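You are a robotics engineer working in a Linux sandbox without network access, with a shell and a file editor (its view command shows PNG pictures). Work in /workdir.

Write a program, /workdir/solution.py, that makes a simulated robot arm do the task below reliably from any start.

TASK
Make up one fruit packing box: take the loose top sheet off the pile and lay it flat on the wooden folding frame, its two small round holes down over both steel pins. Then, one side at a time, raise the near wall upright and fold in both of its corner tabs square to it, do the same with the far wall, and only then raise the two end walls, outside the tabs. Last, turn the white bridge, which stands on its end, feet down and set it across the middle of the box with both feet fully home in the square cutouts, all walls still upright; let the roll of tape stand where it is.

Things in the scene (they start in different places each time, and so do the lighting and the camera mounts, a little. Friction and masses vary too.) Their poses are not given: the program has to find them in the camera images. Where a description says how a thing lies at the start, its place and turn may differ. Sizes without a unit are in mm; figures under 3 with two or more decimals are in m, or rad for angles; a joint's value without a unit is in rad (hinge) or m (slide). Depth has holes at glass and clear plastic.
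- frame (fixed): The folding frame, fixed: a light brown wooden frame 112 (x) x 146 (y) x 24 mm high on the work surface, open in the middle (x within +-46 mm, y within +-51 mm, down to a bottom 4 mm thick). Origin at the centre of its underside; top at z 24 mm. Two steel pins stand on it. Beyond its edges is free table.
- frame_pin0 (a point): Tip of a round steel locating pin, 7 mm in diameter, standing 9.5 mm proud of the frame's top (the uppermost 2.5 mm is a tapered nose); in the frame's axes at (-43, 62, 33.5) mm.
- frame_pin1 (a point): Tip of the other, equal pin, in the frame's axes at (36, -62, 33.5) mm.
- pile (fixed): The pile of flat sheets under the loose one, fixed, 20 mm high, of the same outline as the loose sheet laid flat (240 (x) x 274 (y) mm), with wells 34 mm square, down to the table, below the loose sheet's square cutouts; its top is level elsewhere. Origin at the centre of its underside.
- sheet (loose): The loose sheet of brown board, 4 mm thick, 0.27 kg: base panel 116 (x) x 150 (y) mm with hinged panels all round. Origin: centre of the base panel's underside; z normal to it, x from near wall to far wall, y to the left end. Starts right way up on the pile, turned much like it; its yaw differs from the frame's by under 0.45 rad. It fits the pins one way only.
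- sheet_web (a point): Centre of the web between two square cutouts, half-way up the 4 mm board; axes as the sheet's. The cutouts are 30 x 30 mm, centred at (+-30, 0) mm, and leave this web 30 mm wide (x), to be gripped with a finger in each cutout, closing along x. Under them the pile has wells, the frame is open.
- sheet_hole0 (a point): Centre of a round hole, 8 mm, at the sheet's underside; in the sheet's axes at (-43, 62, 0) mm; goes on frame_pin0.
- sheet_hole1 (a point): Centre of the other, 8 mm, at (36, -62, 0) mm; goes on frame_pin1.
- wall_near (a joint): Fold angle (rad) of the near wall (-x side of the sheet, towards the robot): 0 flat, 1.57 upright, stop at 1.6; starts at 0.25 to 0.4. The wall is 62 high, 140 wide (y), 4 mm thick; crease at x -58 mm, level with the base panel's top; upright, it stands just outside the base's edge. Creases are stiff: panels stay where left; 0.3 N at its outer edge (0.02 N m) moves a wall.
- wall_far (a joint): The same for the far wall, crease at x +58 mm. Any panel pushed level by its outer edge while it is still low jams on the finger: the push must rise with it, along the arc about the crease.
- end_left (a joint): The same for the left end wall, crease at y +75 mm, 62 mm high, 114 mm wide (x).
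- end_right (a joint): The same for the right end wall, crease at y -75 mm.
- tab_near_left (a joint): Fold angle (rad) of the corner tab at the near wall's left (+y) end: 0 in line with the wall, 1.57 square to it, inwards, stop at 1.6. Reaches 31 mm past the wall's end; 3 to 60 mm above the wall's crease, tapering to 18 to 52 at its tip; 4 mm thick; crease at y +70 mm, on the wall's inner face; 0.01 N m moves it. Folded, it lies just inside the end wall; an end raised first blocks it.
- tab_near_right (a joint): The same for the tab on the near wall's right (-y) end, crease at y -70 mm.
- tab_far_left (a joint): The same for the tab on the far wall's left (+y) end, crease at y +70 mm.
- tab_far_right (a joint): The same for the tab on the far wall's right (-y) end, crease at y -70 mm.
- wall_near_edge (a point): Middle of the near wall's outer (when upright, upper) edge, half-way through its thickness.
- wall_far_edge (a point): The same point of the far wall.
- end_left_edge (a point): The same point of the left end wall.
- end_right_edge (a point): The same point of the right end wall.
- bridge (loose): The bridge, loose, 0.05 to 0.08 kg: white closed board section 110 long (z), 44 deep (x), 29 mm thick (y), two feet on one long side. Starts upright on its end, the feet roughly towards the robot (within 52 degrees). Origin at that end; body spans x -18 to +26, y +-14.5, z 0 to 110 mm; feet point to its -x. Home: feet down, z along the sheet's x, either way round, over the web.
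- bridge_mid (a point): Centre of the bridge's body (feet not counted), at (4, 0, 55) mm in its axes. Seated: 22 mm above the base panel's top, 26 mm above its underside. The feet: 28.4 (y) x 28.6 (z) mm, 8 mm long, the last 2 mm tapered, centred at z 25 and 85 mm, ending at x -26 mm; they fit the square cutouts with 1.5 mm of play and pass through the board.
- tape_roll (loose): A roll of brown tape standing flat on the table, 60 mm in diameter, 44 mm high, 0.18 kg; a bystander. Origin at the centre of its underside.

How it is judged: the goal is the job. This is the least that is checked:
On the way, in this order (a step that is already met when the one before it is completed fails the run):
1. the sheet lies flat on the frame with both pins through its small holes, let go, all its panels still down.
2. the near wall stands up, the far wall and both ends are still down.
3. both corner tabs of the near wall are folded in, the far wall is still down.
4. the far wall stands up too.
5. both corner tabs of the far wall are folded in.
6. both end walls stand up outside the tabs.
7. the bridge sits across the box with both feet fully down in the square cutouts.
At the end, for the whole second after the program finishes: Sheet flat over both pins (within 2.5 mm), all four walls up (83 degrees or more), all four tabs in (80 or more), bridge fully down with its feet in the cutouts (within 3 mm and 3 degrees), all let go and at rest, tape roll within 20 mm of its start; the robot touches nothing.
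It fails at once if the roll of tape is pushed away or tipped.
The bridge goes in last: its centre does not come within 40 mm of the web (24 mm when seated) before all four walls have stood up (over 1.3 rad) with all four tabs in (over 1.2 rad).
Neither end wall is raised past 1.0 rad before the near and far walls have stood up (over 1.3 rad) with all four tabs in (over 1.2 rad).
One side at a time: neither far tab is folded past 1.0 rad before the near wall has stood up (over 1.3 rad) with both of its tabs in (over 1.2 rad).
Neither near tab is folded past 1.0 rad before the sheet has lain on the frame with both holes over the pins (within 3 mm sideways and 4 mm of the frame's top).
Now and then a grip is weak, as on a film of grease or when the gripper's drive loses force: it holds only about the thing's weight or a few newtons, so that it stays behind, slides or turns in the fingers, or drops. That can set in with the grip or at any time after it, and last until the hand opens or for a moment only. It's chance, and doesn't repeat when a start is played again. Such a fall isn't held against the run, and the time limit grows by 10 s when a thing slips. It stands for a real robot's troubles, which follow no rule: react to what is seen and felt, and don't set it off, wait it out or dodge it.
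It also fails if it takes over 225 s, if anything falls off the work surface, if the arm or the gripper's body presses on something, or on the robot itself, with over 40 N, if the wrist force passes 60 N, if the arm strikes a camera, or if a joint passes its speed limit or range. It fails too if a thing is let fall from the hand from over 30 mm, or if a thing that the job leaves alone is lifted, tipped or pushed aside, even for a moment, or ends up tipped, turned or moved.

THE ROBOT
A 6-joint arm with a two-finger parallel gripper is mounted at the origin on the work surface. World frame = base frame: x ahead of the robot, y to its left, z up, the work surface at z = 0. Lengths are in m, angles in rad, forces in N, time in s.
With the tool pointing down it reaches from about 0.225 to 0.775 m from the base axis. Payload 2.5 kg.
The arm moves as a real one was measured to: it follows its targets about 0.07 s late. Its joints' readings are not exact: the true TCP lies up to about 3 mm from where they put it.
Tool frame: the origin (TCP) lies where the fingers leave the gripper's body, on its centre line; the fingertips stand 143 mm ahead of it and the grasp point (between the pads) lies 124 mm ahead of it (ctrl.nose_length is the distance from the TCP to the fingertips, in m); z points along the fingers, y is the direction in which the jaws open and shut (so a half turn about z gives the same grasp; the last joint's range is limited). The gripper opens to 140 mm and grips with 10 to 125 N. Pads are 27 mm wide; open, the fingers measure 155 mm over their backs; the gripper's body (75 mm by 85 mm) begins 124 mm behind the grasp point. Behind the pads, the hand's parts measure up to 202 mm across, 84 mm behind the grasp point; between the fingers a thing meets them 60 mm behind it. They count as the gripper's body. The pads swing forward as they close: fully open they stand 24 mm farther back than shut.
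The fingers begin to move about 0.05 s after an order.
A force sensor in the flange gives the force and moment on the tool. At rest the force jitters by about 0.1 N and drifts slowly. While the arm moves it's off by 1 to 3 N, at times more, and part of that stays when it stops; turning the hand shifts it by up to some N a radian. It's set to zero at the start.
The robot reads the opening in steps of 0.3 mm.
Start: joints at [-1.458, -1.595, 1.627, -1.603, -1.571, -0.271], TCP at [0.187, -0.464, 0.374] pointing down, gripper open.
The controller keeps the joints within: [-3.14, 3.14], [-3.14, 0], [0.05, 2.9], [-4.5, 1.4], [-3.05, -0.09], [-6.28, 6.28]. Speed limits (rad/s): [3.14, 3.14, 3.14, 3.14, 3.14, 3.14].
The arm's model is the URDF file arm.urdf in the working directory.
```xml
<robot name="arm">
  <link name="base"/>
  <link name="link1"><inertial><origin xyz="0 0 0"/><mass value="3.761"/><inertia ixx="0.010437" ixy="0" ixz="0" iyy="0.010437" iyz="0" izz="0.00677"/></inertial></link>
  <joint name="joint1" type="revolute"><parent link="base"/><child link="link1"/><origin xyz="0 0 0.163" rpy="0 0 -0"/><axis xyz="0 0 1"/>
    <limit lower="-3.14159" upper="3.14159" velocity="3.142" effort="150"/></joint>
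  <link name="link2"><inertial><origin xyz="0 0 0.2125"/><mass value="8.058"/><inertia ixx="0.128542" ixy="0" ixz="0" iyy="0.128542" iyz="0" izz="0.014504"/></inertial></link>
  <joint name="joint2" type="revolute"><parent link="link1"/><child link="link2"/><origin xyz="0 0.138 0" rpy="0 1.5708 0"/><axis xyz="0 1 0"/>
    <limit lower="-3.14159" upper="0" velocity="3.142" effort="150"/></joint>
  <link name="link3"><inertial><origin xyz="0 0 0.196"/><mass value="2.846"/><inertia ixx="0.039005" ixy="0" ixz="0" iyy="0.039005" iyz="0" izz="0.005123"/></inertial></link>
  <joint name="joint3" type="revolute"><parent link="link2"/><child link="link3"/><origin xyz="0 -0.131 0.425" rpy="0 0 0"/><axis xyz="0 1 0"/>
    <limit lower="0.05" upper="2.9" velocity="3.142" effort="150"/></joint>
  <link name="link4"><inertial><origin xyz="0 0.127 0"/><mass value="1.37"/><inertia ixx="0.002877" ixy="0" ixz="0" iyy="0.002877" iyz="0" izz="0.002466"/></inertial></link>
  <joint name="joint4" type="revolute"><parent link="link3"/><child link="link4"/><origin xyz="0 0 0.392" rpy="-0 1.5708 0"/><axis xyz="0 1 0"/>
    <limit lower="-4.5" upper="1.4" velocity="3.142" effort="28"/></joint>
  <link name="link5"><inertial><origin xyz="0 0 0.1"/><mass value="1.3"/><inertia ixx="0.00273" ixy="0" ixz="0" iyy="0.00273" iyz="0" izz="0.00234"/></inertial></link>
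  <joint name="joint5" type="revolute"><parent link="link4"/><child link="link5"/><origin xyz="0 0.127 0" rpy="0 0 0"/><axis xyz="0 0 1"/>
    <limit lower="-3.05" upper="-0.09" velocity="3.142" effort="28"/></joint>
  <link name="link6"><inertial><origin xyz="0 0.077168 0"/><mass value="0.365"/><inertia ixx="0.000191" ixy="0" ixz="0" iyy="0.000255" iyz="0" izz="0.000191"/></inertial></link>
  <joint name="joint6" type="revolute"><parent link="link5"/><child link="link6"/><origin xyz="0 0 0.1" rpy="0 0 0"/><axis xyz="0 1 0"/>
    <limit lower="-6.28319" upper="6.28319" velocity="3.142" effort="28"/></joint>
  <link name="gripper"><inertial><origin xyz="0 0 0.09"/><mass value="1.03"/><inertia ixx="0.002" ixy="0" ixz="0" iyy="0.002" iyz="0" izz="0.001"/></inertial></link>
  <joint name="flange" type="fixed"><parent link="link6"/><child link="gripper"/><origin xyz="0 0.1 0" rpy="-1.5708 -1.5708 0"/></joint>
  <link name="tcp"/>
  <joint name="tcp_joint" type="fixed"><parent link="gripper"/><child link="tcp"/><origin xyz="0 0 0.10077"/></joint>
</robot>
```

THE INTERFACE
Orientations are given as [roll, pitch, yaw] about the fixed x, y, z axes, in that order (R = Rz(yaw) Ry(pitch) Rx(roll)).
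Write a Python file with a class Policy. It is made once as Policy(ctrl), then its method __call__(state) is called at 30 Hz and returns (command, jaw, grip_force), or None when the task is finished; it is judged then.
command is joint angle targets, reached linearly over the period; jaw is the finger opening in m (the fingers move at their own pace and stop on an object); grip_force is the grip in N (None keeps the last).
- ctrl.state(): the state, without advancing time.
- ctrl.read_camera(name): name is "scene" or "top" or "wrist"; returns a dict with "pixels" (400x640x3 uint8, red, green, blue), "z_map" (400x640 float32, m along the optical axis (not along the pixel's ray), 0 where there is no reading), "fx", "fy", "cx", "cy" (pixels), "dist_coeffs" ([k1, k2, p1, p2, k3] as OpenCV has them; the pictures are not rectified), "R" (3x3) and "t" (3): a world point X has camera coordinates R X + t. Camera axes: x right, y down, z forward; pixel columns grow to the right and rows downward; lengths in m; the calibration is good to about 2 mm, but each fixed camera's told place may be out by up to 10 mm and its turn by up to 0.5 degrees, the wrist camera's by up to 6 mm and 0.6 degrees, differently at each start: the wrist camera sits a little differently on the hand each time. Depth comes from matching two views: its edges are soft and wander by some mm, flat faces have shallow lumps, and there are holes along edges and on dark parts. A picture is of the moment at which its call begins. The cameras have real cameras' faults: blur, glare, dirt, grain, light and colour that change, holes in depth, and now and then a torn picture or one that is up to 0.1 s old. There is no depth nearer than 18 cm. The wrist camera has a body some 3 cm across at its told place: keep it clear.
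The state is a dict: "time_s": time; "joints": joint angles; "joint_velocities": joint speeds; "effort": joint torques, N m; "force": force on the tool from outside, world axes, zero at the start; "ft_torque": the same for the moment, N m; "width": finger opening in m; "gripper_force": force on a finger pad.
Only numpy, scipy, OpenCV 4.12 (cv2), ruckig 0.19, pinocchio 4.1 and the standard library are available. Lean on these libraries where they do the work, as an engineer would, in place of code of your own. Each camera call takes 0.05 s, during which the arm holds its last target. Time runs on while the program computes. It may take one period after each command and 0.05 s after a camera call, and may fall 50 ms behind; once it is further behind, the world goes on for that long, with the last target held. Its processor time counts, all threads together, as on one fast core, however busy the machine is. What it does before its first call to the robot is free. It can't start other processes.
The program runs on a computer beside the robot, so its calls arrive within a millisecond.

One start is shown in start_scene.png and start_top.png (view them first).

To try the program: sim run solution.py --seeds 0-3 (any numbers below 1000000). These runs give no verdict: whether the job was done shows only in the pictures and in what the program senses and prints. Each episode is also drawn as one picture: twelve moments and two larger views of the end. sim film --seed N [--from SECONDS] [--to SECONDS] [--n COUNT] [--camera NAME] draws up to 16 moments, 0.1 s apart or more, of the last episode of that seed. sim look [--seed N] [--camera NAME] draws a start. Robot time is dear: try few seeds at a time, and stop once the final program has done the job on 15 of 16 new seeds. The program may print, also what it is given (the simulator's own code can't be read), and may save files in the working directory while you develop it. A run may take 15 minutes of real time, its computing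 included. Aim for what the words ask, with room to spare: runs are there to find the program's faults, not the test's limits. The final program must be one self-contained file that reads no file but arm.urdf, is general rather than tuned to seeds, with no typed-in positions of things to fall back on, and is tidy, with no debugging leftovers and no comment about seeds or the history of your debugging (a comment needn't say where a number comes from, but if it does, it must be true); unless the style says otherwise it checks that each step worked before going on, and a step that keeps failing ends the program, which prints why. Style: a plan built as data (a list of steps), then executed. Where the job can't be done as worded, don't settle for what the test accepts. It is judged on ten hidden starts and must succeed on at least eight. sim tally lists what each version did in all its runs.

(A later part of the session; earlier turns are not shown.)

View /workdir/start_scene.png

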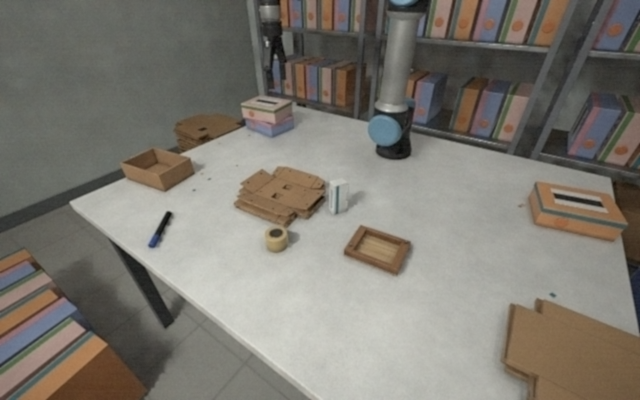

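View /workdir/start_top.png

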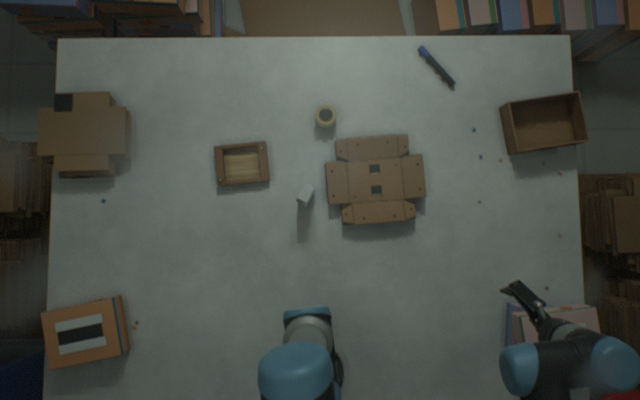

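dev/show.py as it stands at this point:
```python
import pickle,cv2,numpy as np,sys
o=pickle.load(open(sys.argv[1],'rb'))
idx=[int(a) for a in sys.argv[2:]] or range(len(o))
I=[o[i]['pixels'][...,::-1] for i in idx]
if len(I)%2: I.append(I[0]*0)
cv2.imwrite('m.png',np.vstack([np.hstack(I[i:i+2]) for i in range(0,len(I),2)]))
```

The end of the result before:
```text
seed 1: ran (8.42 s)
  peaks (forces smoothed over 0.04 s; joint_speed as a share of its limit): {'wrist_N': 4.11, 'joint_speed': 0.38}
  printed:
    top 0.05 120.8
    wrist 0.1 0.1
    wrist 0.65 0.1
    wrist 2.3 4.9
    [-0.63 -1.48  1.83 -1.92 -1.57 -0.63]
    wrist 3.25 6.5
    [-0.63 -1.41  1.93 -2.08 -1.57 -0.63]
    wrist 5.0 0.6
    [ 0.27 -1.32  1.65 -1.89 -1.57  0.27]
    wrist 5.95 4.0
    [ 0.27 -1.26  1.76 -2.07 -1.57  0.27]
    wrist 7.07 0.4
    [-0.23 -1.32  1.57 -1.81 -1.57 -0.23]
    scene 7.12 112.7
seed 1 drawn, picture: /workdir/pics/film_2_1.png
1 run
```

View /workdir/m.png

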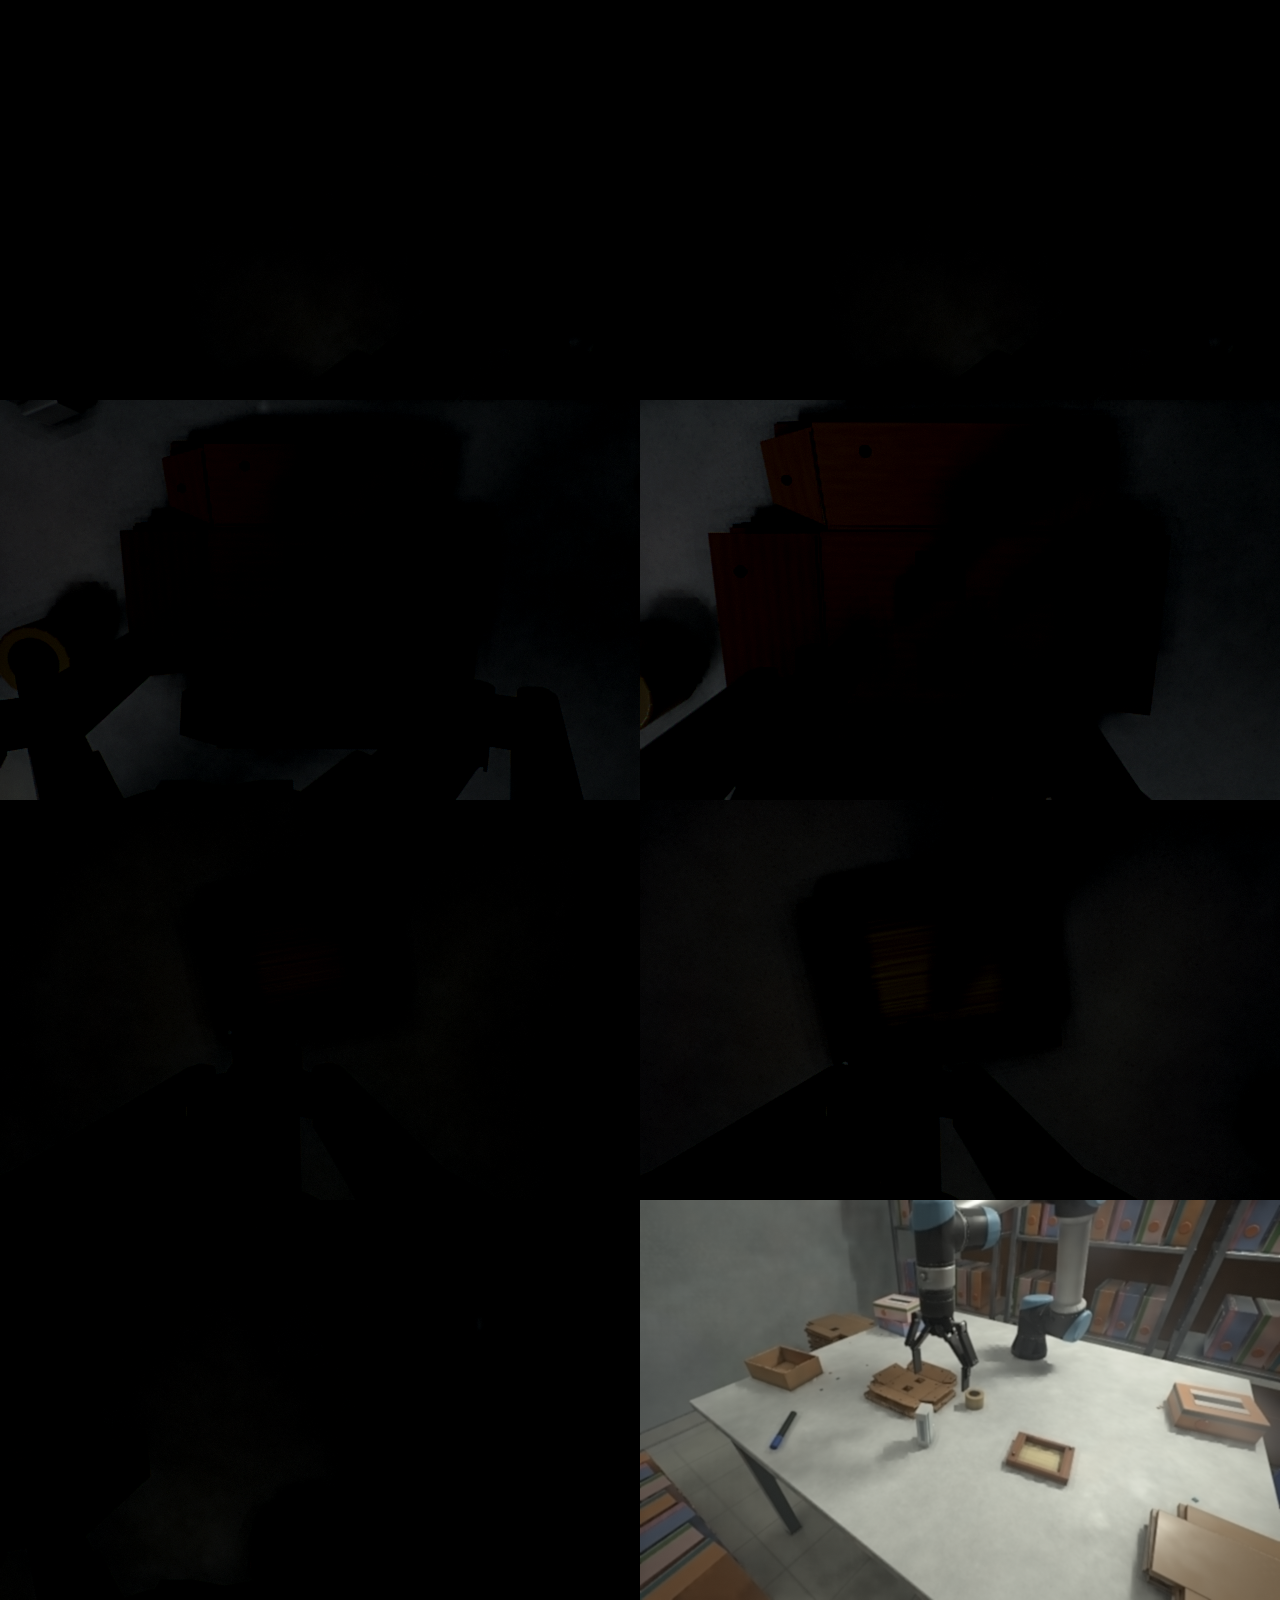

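```bash
cd /workdir; rm pics/look*; for s in $(seq 0 23); do sim look --seed $s --camera wrist; done | awk '{print $2}' > l.txt; python3 -c "
import cv2,numpy as np
I=[cv2.resize(cv2.imread(f.strip()),(320,200)) for f in open('l.txt')]
print([round(i.mean()) for i in I])
cv2.imwrite('m.png',np.vstack([np.hstack(I[i:i+4]) for i in range(0,24,4)]))"
```

View /workdir/m.png

```text
[138, 0, 91, 37, 96, 0, 102, 50, 87, 95, 106, 106, 0, 92, 83, 114, 97, 15, 5, 4, 0, 0, 0, 163]
```

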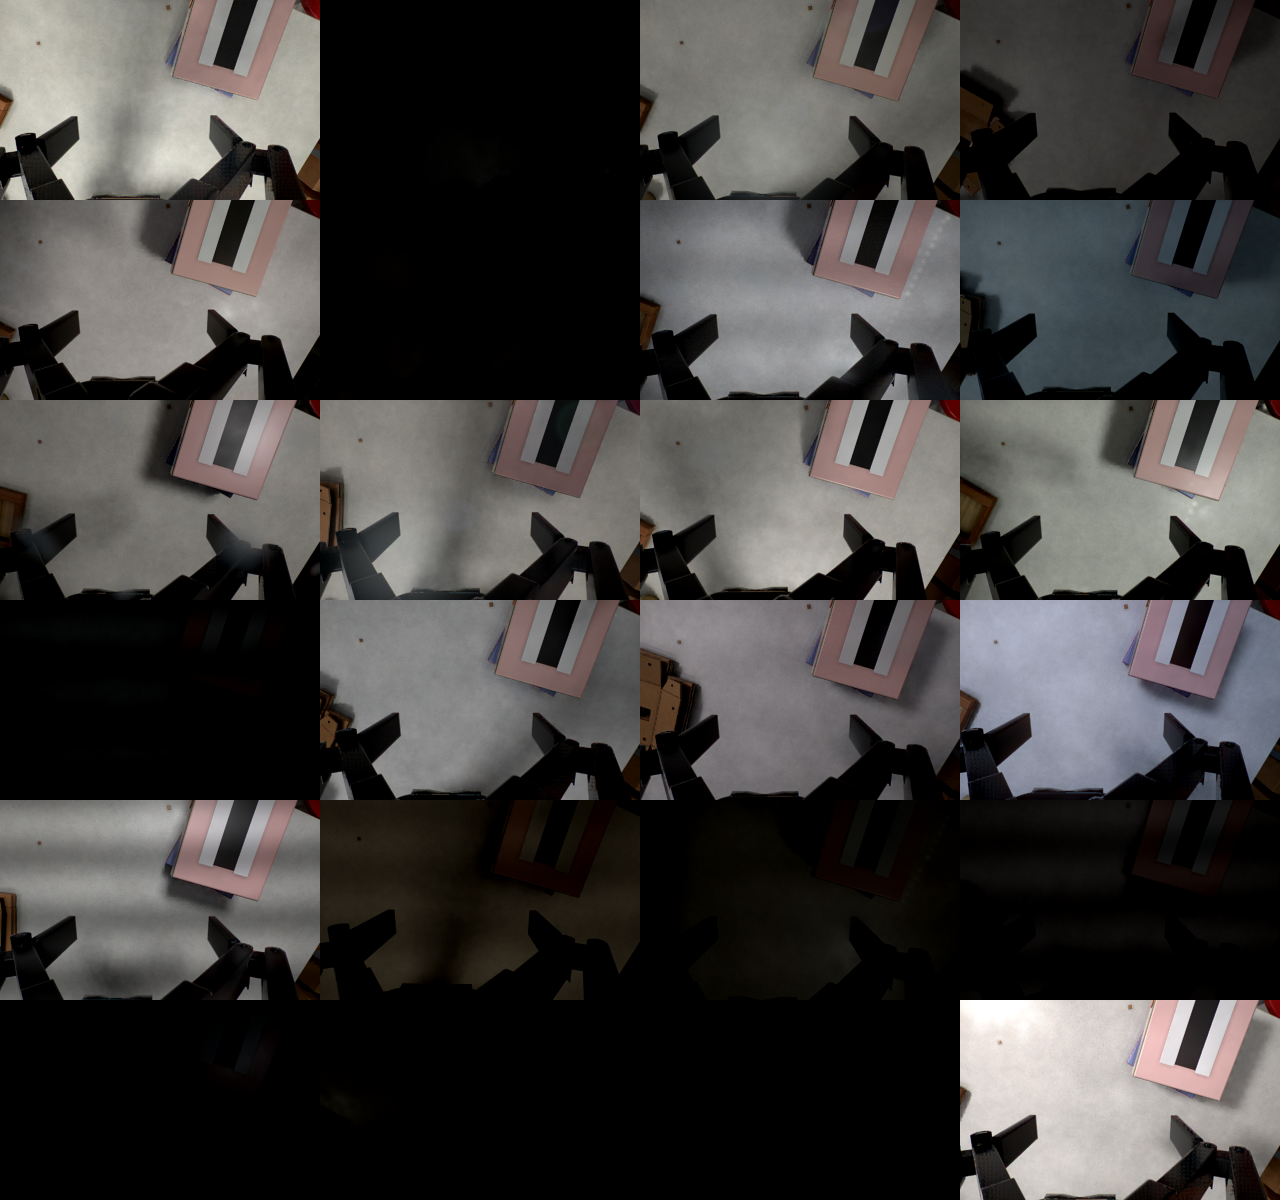

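```bash
cd /workdir; cat > dev/cl.py <<'E'
import pickle,cv2,numpy as np,sys
def cloud(c):
    v,u=np.mgrid[:400,:640]
    K=np.array([[c['fx'],0,c['cx']],[0,c['fy'],c['cy']],[0,0,1]])
    n=cv2.undistortPoints(np.stack([u,v],-1).reshape(-1,1,2).astype(float),K,c['dist_coeffs']).reshape(400,640,2)
    P=np.dstack([n,np.ones((400,640))])*c['z_map'][...,None]
    return (P-c['t'])@c['R']
def him(c,lo=-.005,hi=.05):
    P=cloud(c); im=cv2.applyColorMap(np.clip((P[...,2]-lo)/(hi-lo)*255,0,255).astype('u1'),cv2.COLORMAP_TURBO); im[c['z_map']==0]=0; return im
if __name__=='__main__':
    o=pickle.load(open(sys.argv[1],'rb'))
    idx=[int(a) for a in sys.argv[2:]] or range(len(o))
    I=[him(o[i]) for i in idx]
    if len(I)%2: I.append(I[0]*0)
    cv2.imwrite('m.png',np.vstack([np.hstack(I[i:i+2]) for i in range(0,len(I),2)]))
E
python3 dev/cl.py data/p1.pkl 0 8 3 4 5 6 7 2
```

View /workdir/m.png

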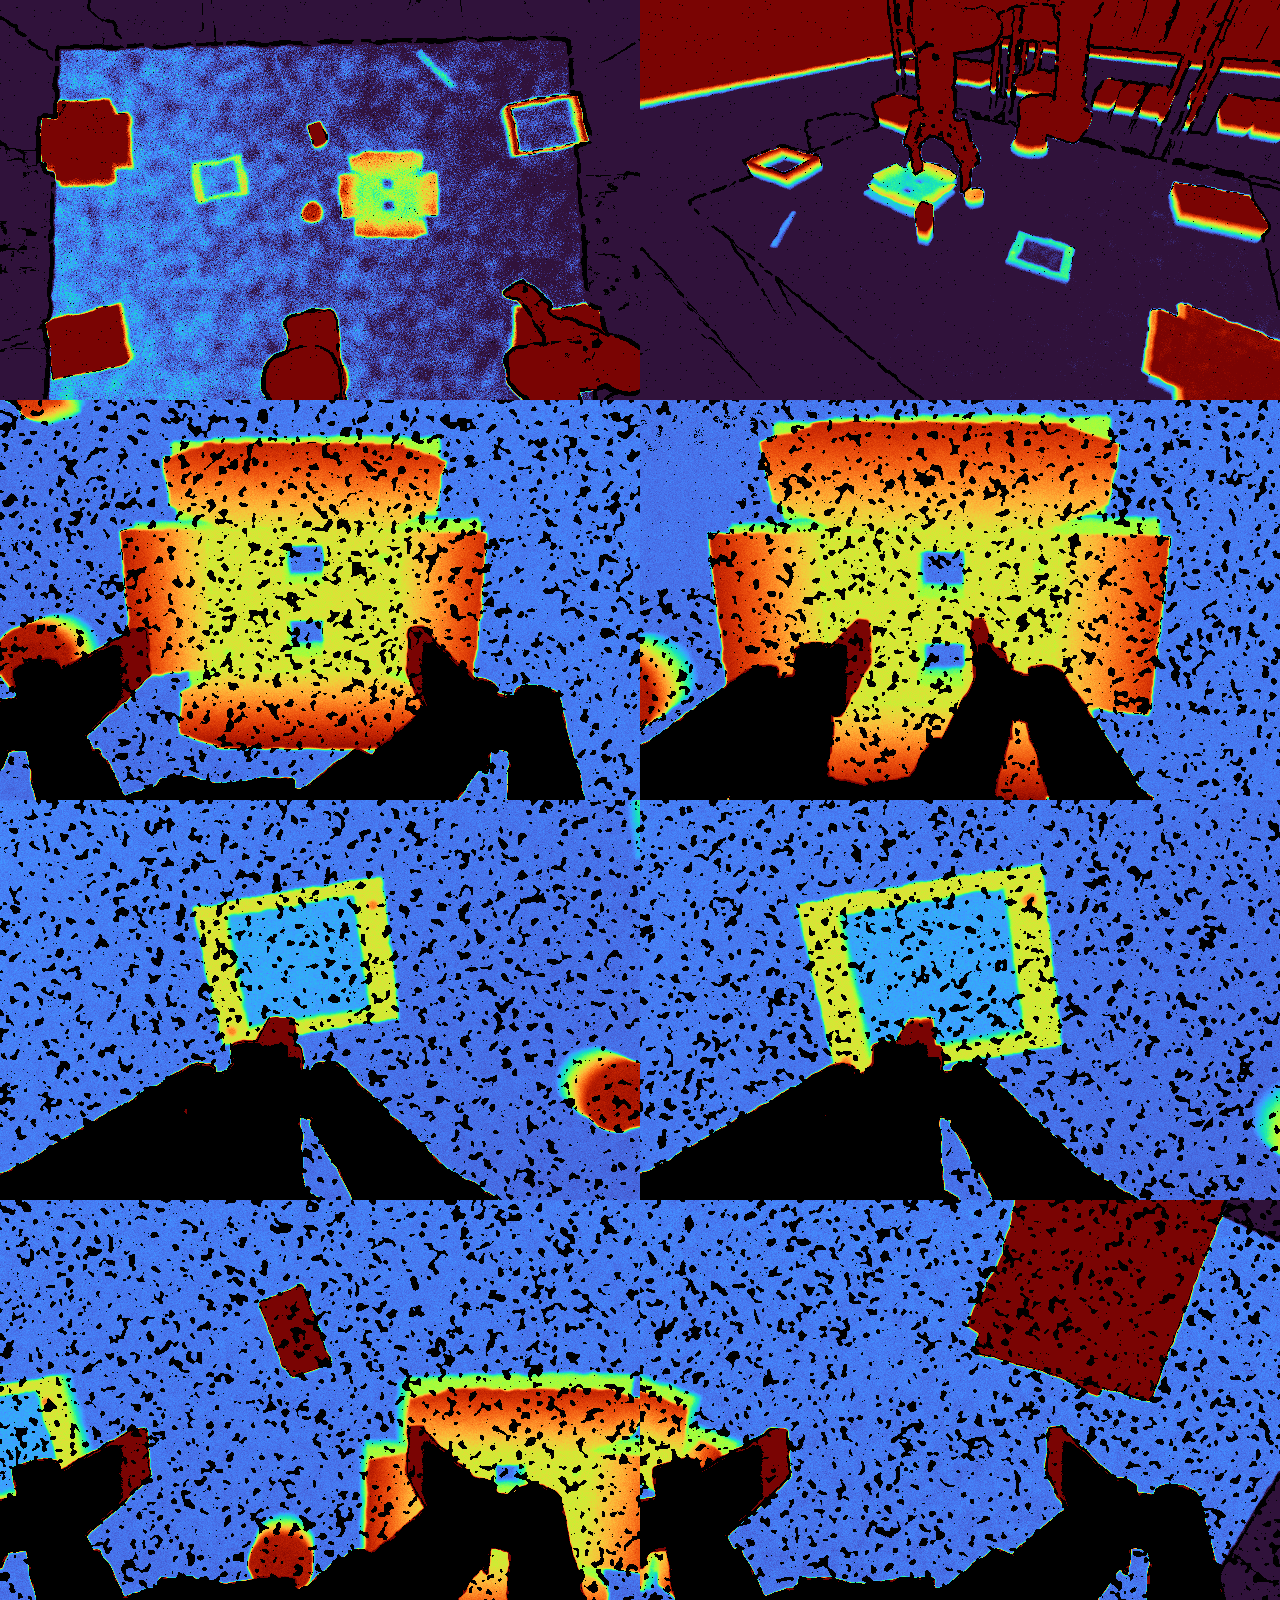

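```bash
cd /workdir; rm pics/look*; for s in $(seq 7 36); do sim look --seed $s --camera top; done | awk '{print $2}' > l.txt; python3 -c "
import cv2,numpy as np
I=[cv2.imread(f.strip())[80:280,160:480] for f in open('l.txt')]
I=[np.clip(i*(150/i.mean()),0,255).astype('u1') for i in I]
cv2.imwrite('m2.png',np.vstack([np.hstack(I[i:i+5]) for i in range(0,30,5)]))"
cat dev/base.py > dev/p2.py; cat >> dev/p2.py <<'E'
class Policy(Base):
    def run(s):
        s.snap('top')
        for p,yaw in [([.50,-.19,.22],0),([.48,-.2,.2],1.57),([.48,.22,.2],1.57),([.52,.22,.2],0),([.48,.22,.2],-1.57),([.44,.24,.14],0),([.55,.0,.28],0)]:
            yield from s.go(down(np.array(p),yaw)); s.snap(); yield from s.wait(.1); s.snap(); yield from s.wait(.1); s.snap()
        c=s.c.read_camera('scene'); C=-c['R'].T@c['t']; print(C)
        d=c['R'][2].copy(); yaw=np.arctan2(d[1],d[0])
        p=C+.42*d+[0,0,.1]; print(p)
        yield from s.go(down(p,yaw+np.pi))
        for j in (.14,.1,.06,.03,0):
            s.jaw=j; yield from s.wait(.7); s.snap('scene'); s.snap(); print(s.st['width'],s.st['gripper_force'])
        yield from s.go(down(p,yaw+np.pi/2)); s.snap('scene')
        pickle.dump(s.out,open('data/p2.pkl','wb'))
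E
sim run dev/p2.py --seeds 0 | grep -v '^    wrist'; python3 dev/show.py data/p2.pkl 1 4 7 10 22 28 30 32
```

View /workdir/m2.png

View /workdir/m.png

```text
seed 0: ran (29.17 s, 0.11 s of it while the program computed)
  peaks (forces smoothed over 0.04 s; joint_speed as a share of its limit): {'wrist_N': 8.2, 'joint_speed': 0.39}
  printed:
    top 0.05 128.2
    [1.08538336 0.41285146 0.5778478 ]
    [0.81439145 0.215976   0.42446384]
    scene 21.7 132.6
    0.14007 0.0
    scene 22.5 134.6
    0.10005 0.0
    scene 23.3 132.5
    0.06003 0.0
    scene 24.1 134.2
    0.02987 0.0
    scene 24.9 132.9
    0.0 0.0
    scene 27.77 127.9
seed 0 drawn, picture: /workdir/pics/film_3_0.png
1 run
```

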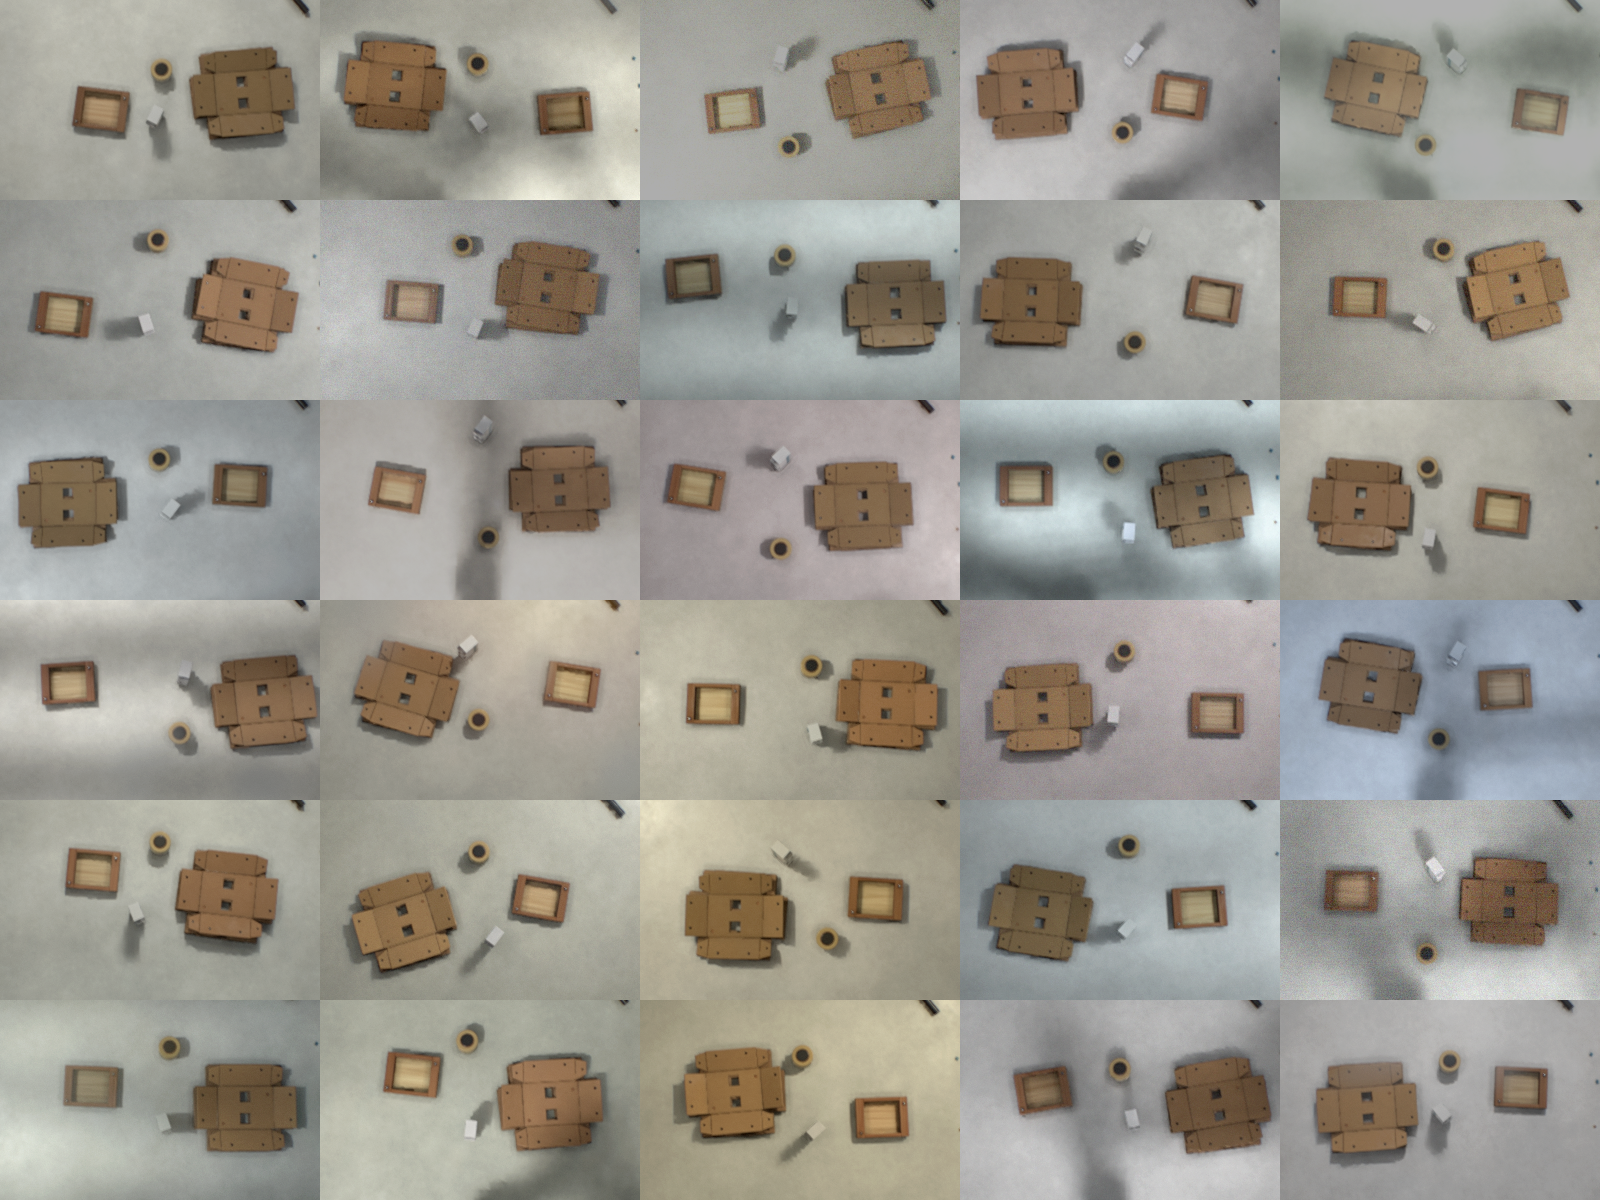

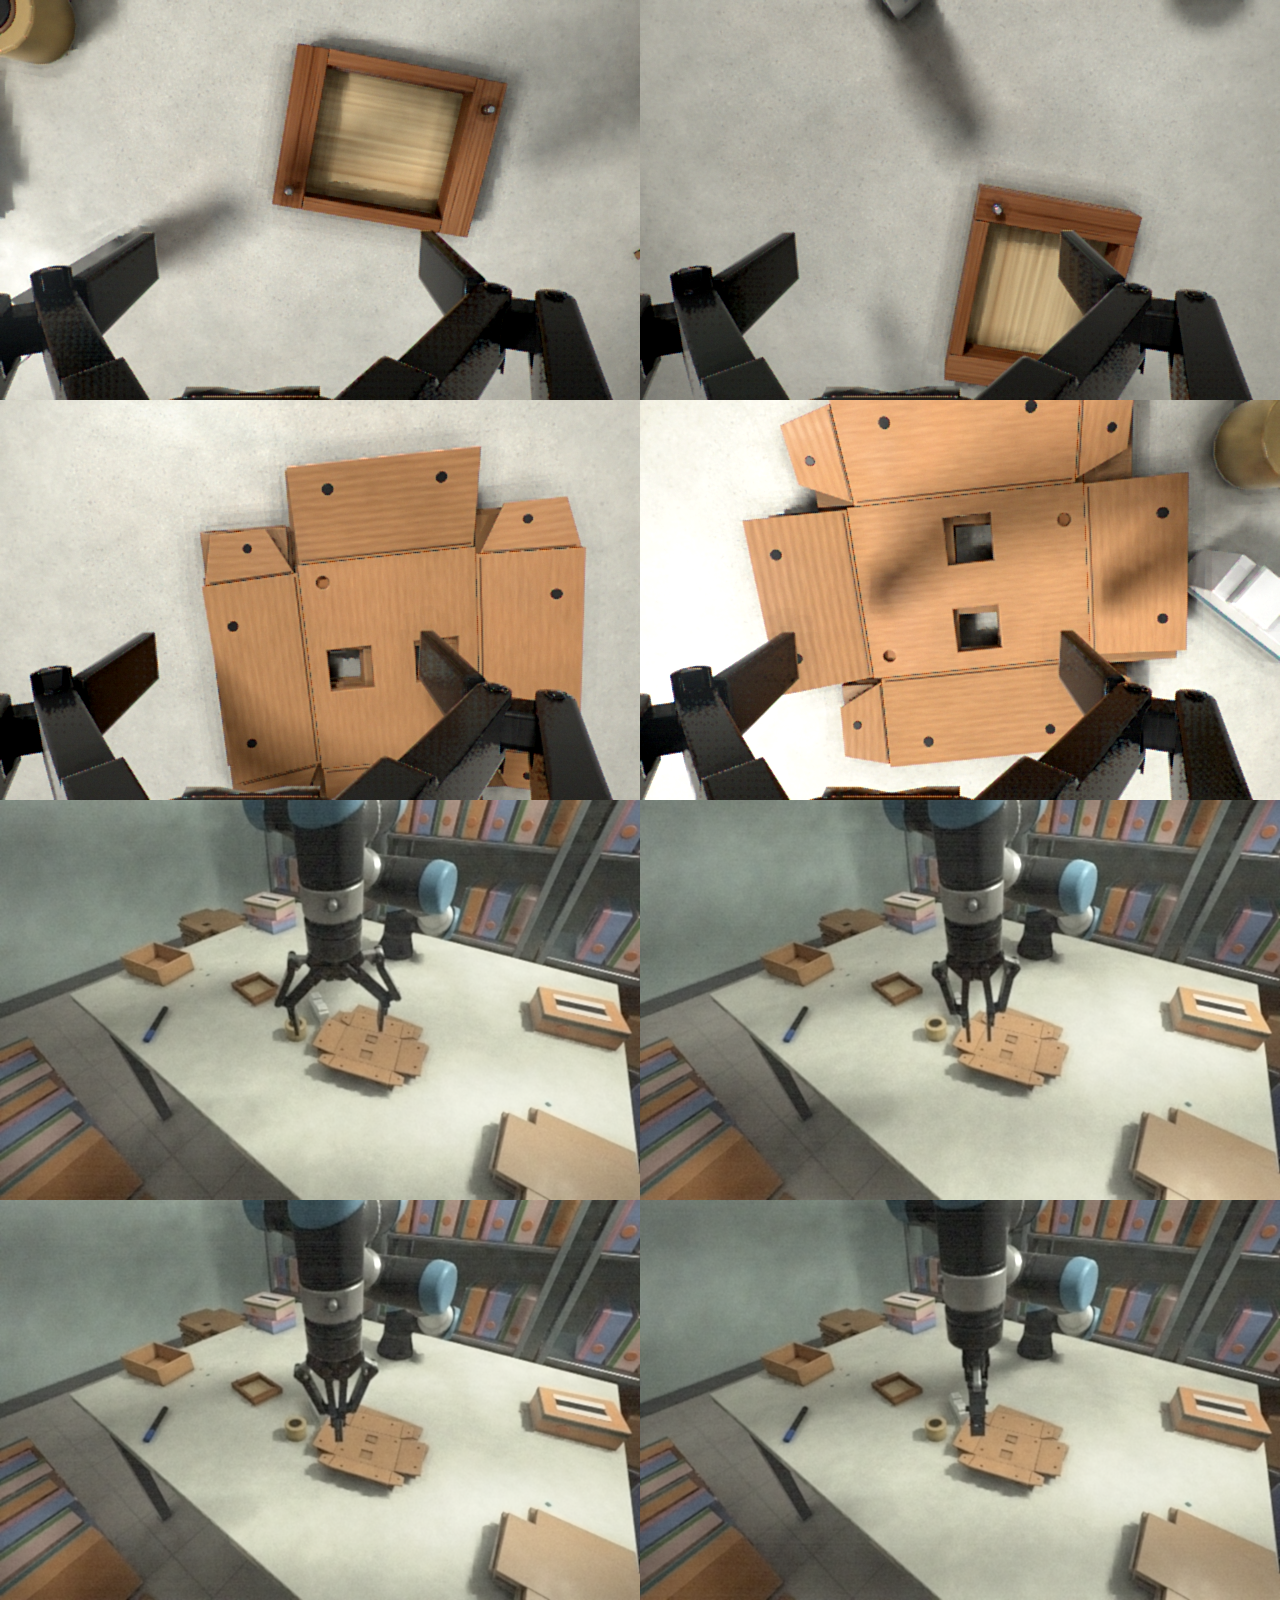

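```bash
cd /workdir; cat > dev/a1.py <<'E'
import sys; sys.path.insert(0,'dev')
from cl import *
o=pickle.load(open('data/p2.pkl','rb'))
I=[cv2.resize(o[i]['pixels'][110:260,255:415,::-1],None,fx=3,fy=3,interpolation=cv2.INTER_CUBIC) for i in (22,26,28,30,32)]
I=[(255*(i/255.)**.6).astype('u1') for i in I]
# wrist finger points in tool frame
im=np.zeros((450,480,3),'u1')
for i in (23,25,27,29,31):
    c=o[i]; P=cloud(c)[c['z_map']>0]; Q=(P-c['T'][:3,3])@c['T'][:3,:3]; Q=Q[Q[:,2]<.16]*1e3
    print(c['st']['width'],len(Q),np.percentile(Q,[1,50,99],axis=0).round(1).tolist())
I.append(im)
a=np.vstack([np.hstack(I[:3]),np.hstack(I[3:])])
cv2.imwrite('m2.png',a)
H=[cloud(o[i])[...,2]*1e3 for i in (1,2,3)]
np.set_printoptions(linewidth=220,precision=1,suppress=True)
for h in H: print(h[140,275:325])
for h in H: print(h[140,455:500])
def v(h,lo,hi): return cv2.applyColorMap(np.clip((h-lo)/(hi-lo)*255,0,255).astype('u1'),cv2.COLORMAP_TURBO)
m=np.median(H[0]);print(m)
h2=cloud(o[10])[...,2]*1e3
x=o[1]['pixels'][...,::-1].copy()
for k,h in enumerate(H):
    e=(h>m+12).astype('u1'); 
x=cv2.resize(x[30:250,240:560],None,fx=2,fy=2,interpolation=cv2.INTER_CUBIC)[:400]
for k,h in enumerate(H):
    hh=cv2.resize(h[30:250,240:560],None,fx=2,fy=2)[:400]; e=(hh>m+12).astype('u1'); x[(e-cv2.erode(e,np.ones((2,2))))>0]=[(255,0,0),(0,255,0),(0,0,255)][k]
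cv2.imwrite('m.png',np.vstack([np.hstack([v(H[0],m-2,m+2),v(H[1],m-2,m+2)]),np.hstack([v(h2,m+16,m+30),x])]))
E
python3 dev/a1.py
```

View /workdir/m2.png

View /workdir/m.png

```text
0.14007 2442 [[-85.8, -107.5, 86.5], [-1.9, -66.8, 101.0], [10.6, 126.1, 153.8]]
0.10005 2696 [[-66.7, -113.8, 85.8], [-1.2, -47.1, 105.9], [11.2, 106.1, 153.5]]
0.06003 2051 [[-59.5, -72.0, 87.0], [1.7, -27.1, 107.1], [10.4, 75.9, 154.1]]
0.02987 1624 [[-80.8, -62.9, 87.2], [3.8, -12.4, 107.9], [10.7, 57.3, 152.5]]
0.0 1038 [[-84.9, -102.0, 85.6], [9.7, 4.5, 106.6], [10.9, 93.1, 156.7]]
[ 4.   3.8  4.   1.7  2.6  3.   5.6 12.2 19.7 26.5 25.1 27.6 27.  28.4 26.6 27.2 26.5 26.6 28.1 26.4 27.3 27.  27.9 28.4 27.1 27.2 27.1 28.7 28.3 27.3 27.1 26.4 27.1 27.6 26.5 27.4 26.9 25.9 22.6 18.9 11.9  9.5  6.8
  7.1  7.1  7.   7.5  7.2  5.9  6.9]
[ 2.4  3.   3.   4.1  2.5  3.1  6.2 10.8 18.5 24.7 26.8 27.6 27.2 25.9 26.7 27.4 26.9 27.2 27.6 27.1 26.5 26.1 26.9 28.1 26.5 26.9 25.4 27.  26.1 27.  26.7 26.4 26.1 26.3 27.8 27.1 27.  25.6 21.1 16.3 10.3  6.2  6.9
  6.7  7.4  7.8  7.5  6.5  6.4  7.7]
[  3.8   2.9   3.7   2.    1.9   4.7   6.3 301.7  20.6  26.5  27.9  27.5  28.   25.7  27.   27.9  26.7  26.4  27.2  27.4  26.7  27.8  28.6  27.3  27.   27.9  26.9  25.9  26.   27.3  27.1  27.4  25.6  26.6  26.6  25.7
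  26.4  25.7  22.3  16.3   8.5   6.4   5.    7.2   6.7   7.5   6.2   7.    7.    6.2]
[13.8 14.7 16.4 18.4 19.9 21.1 23.4 24.1 24.9 25.2 26.6 27.5 27.2 25.6 26.3 27.9 27.9 25.4 27.9 26.6 26.3 27.2 26.8 26.  26.6 26.2 25.8 27.  26.7 26.3 26.2 26.8 25.8 26.6 26.  25.2 22.5 19.6 12.4  6.5  4.   2.4  2.4
  2.5  3.3]
[13.9 16.7 19.5 21.4 21.6 22.6 25.2 25.  25.  27.1 27.6 26.5 27.  26.6 26.4 26.8 26.8 26.5 26.9 26.3 26.8 25.9 25.8 26.2 26.8 25.7 25.9 26.4 25.9 26.4 25.8 26.7 25.8 26.4 26.4 23.7 20.4 16.1  8.1  5.6  2.1  2.5  2.7
  1.8  2.2]
[12.1 15.6 17.  17.7 20.1 22.7 23.9 26.3 27.  25.4 25.  27.  27.  26.  26.1 26.6 26.4 26.8 27.1 26.5 27.5 26.7 26.1 27.6 26.6 26.4 27.2 27.6 26.1 26.9 27.8 26.9 26.6 26.  26.2 26.1 22.2 17.5  8.9  4.   4.5  2.1  3.1
  2.7  2.1]
3.5424021569081146
```

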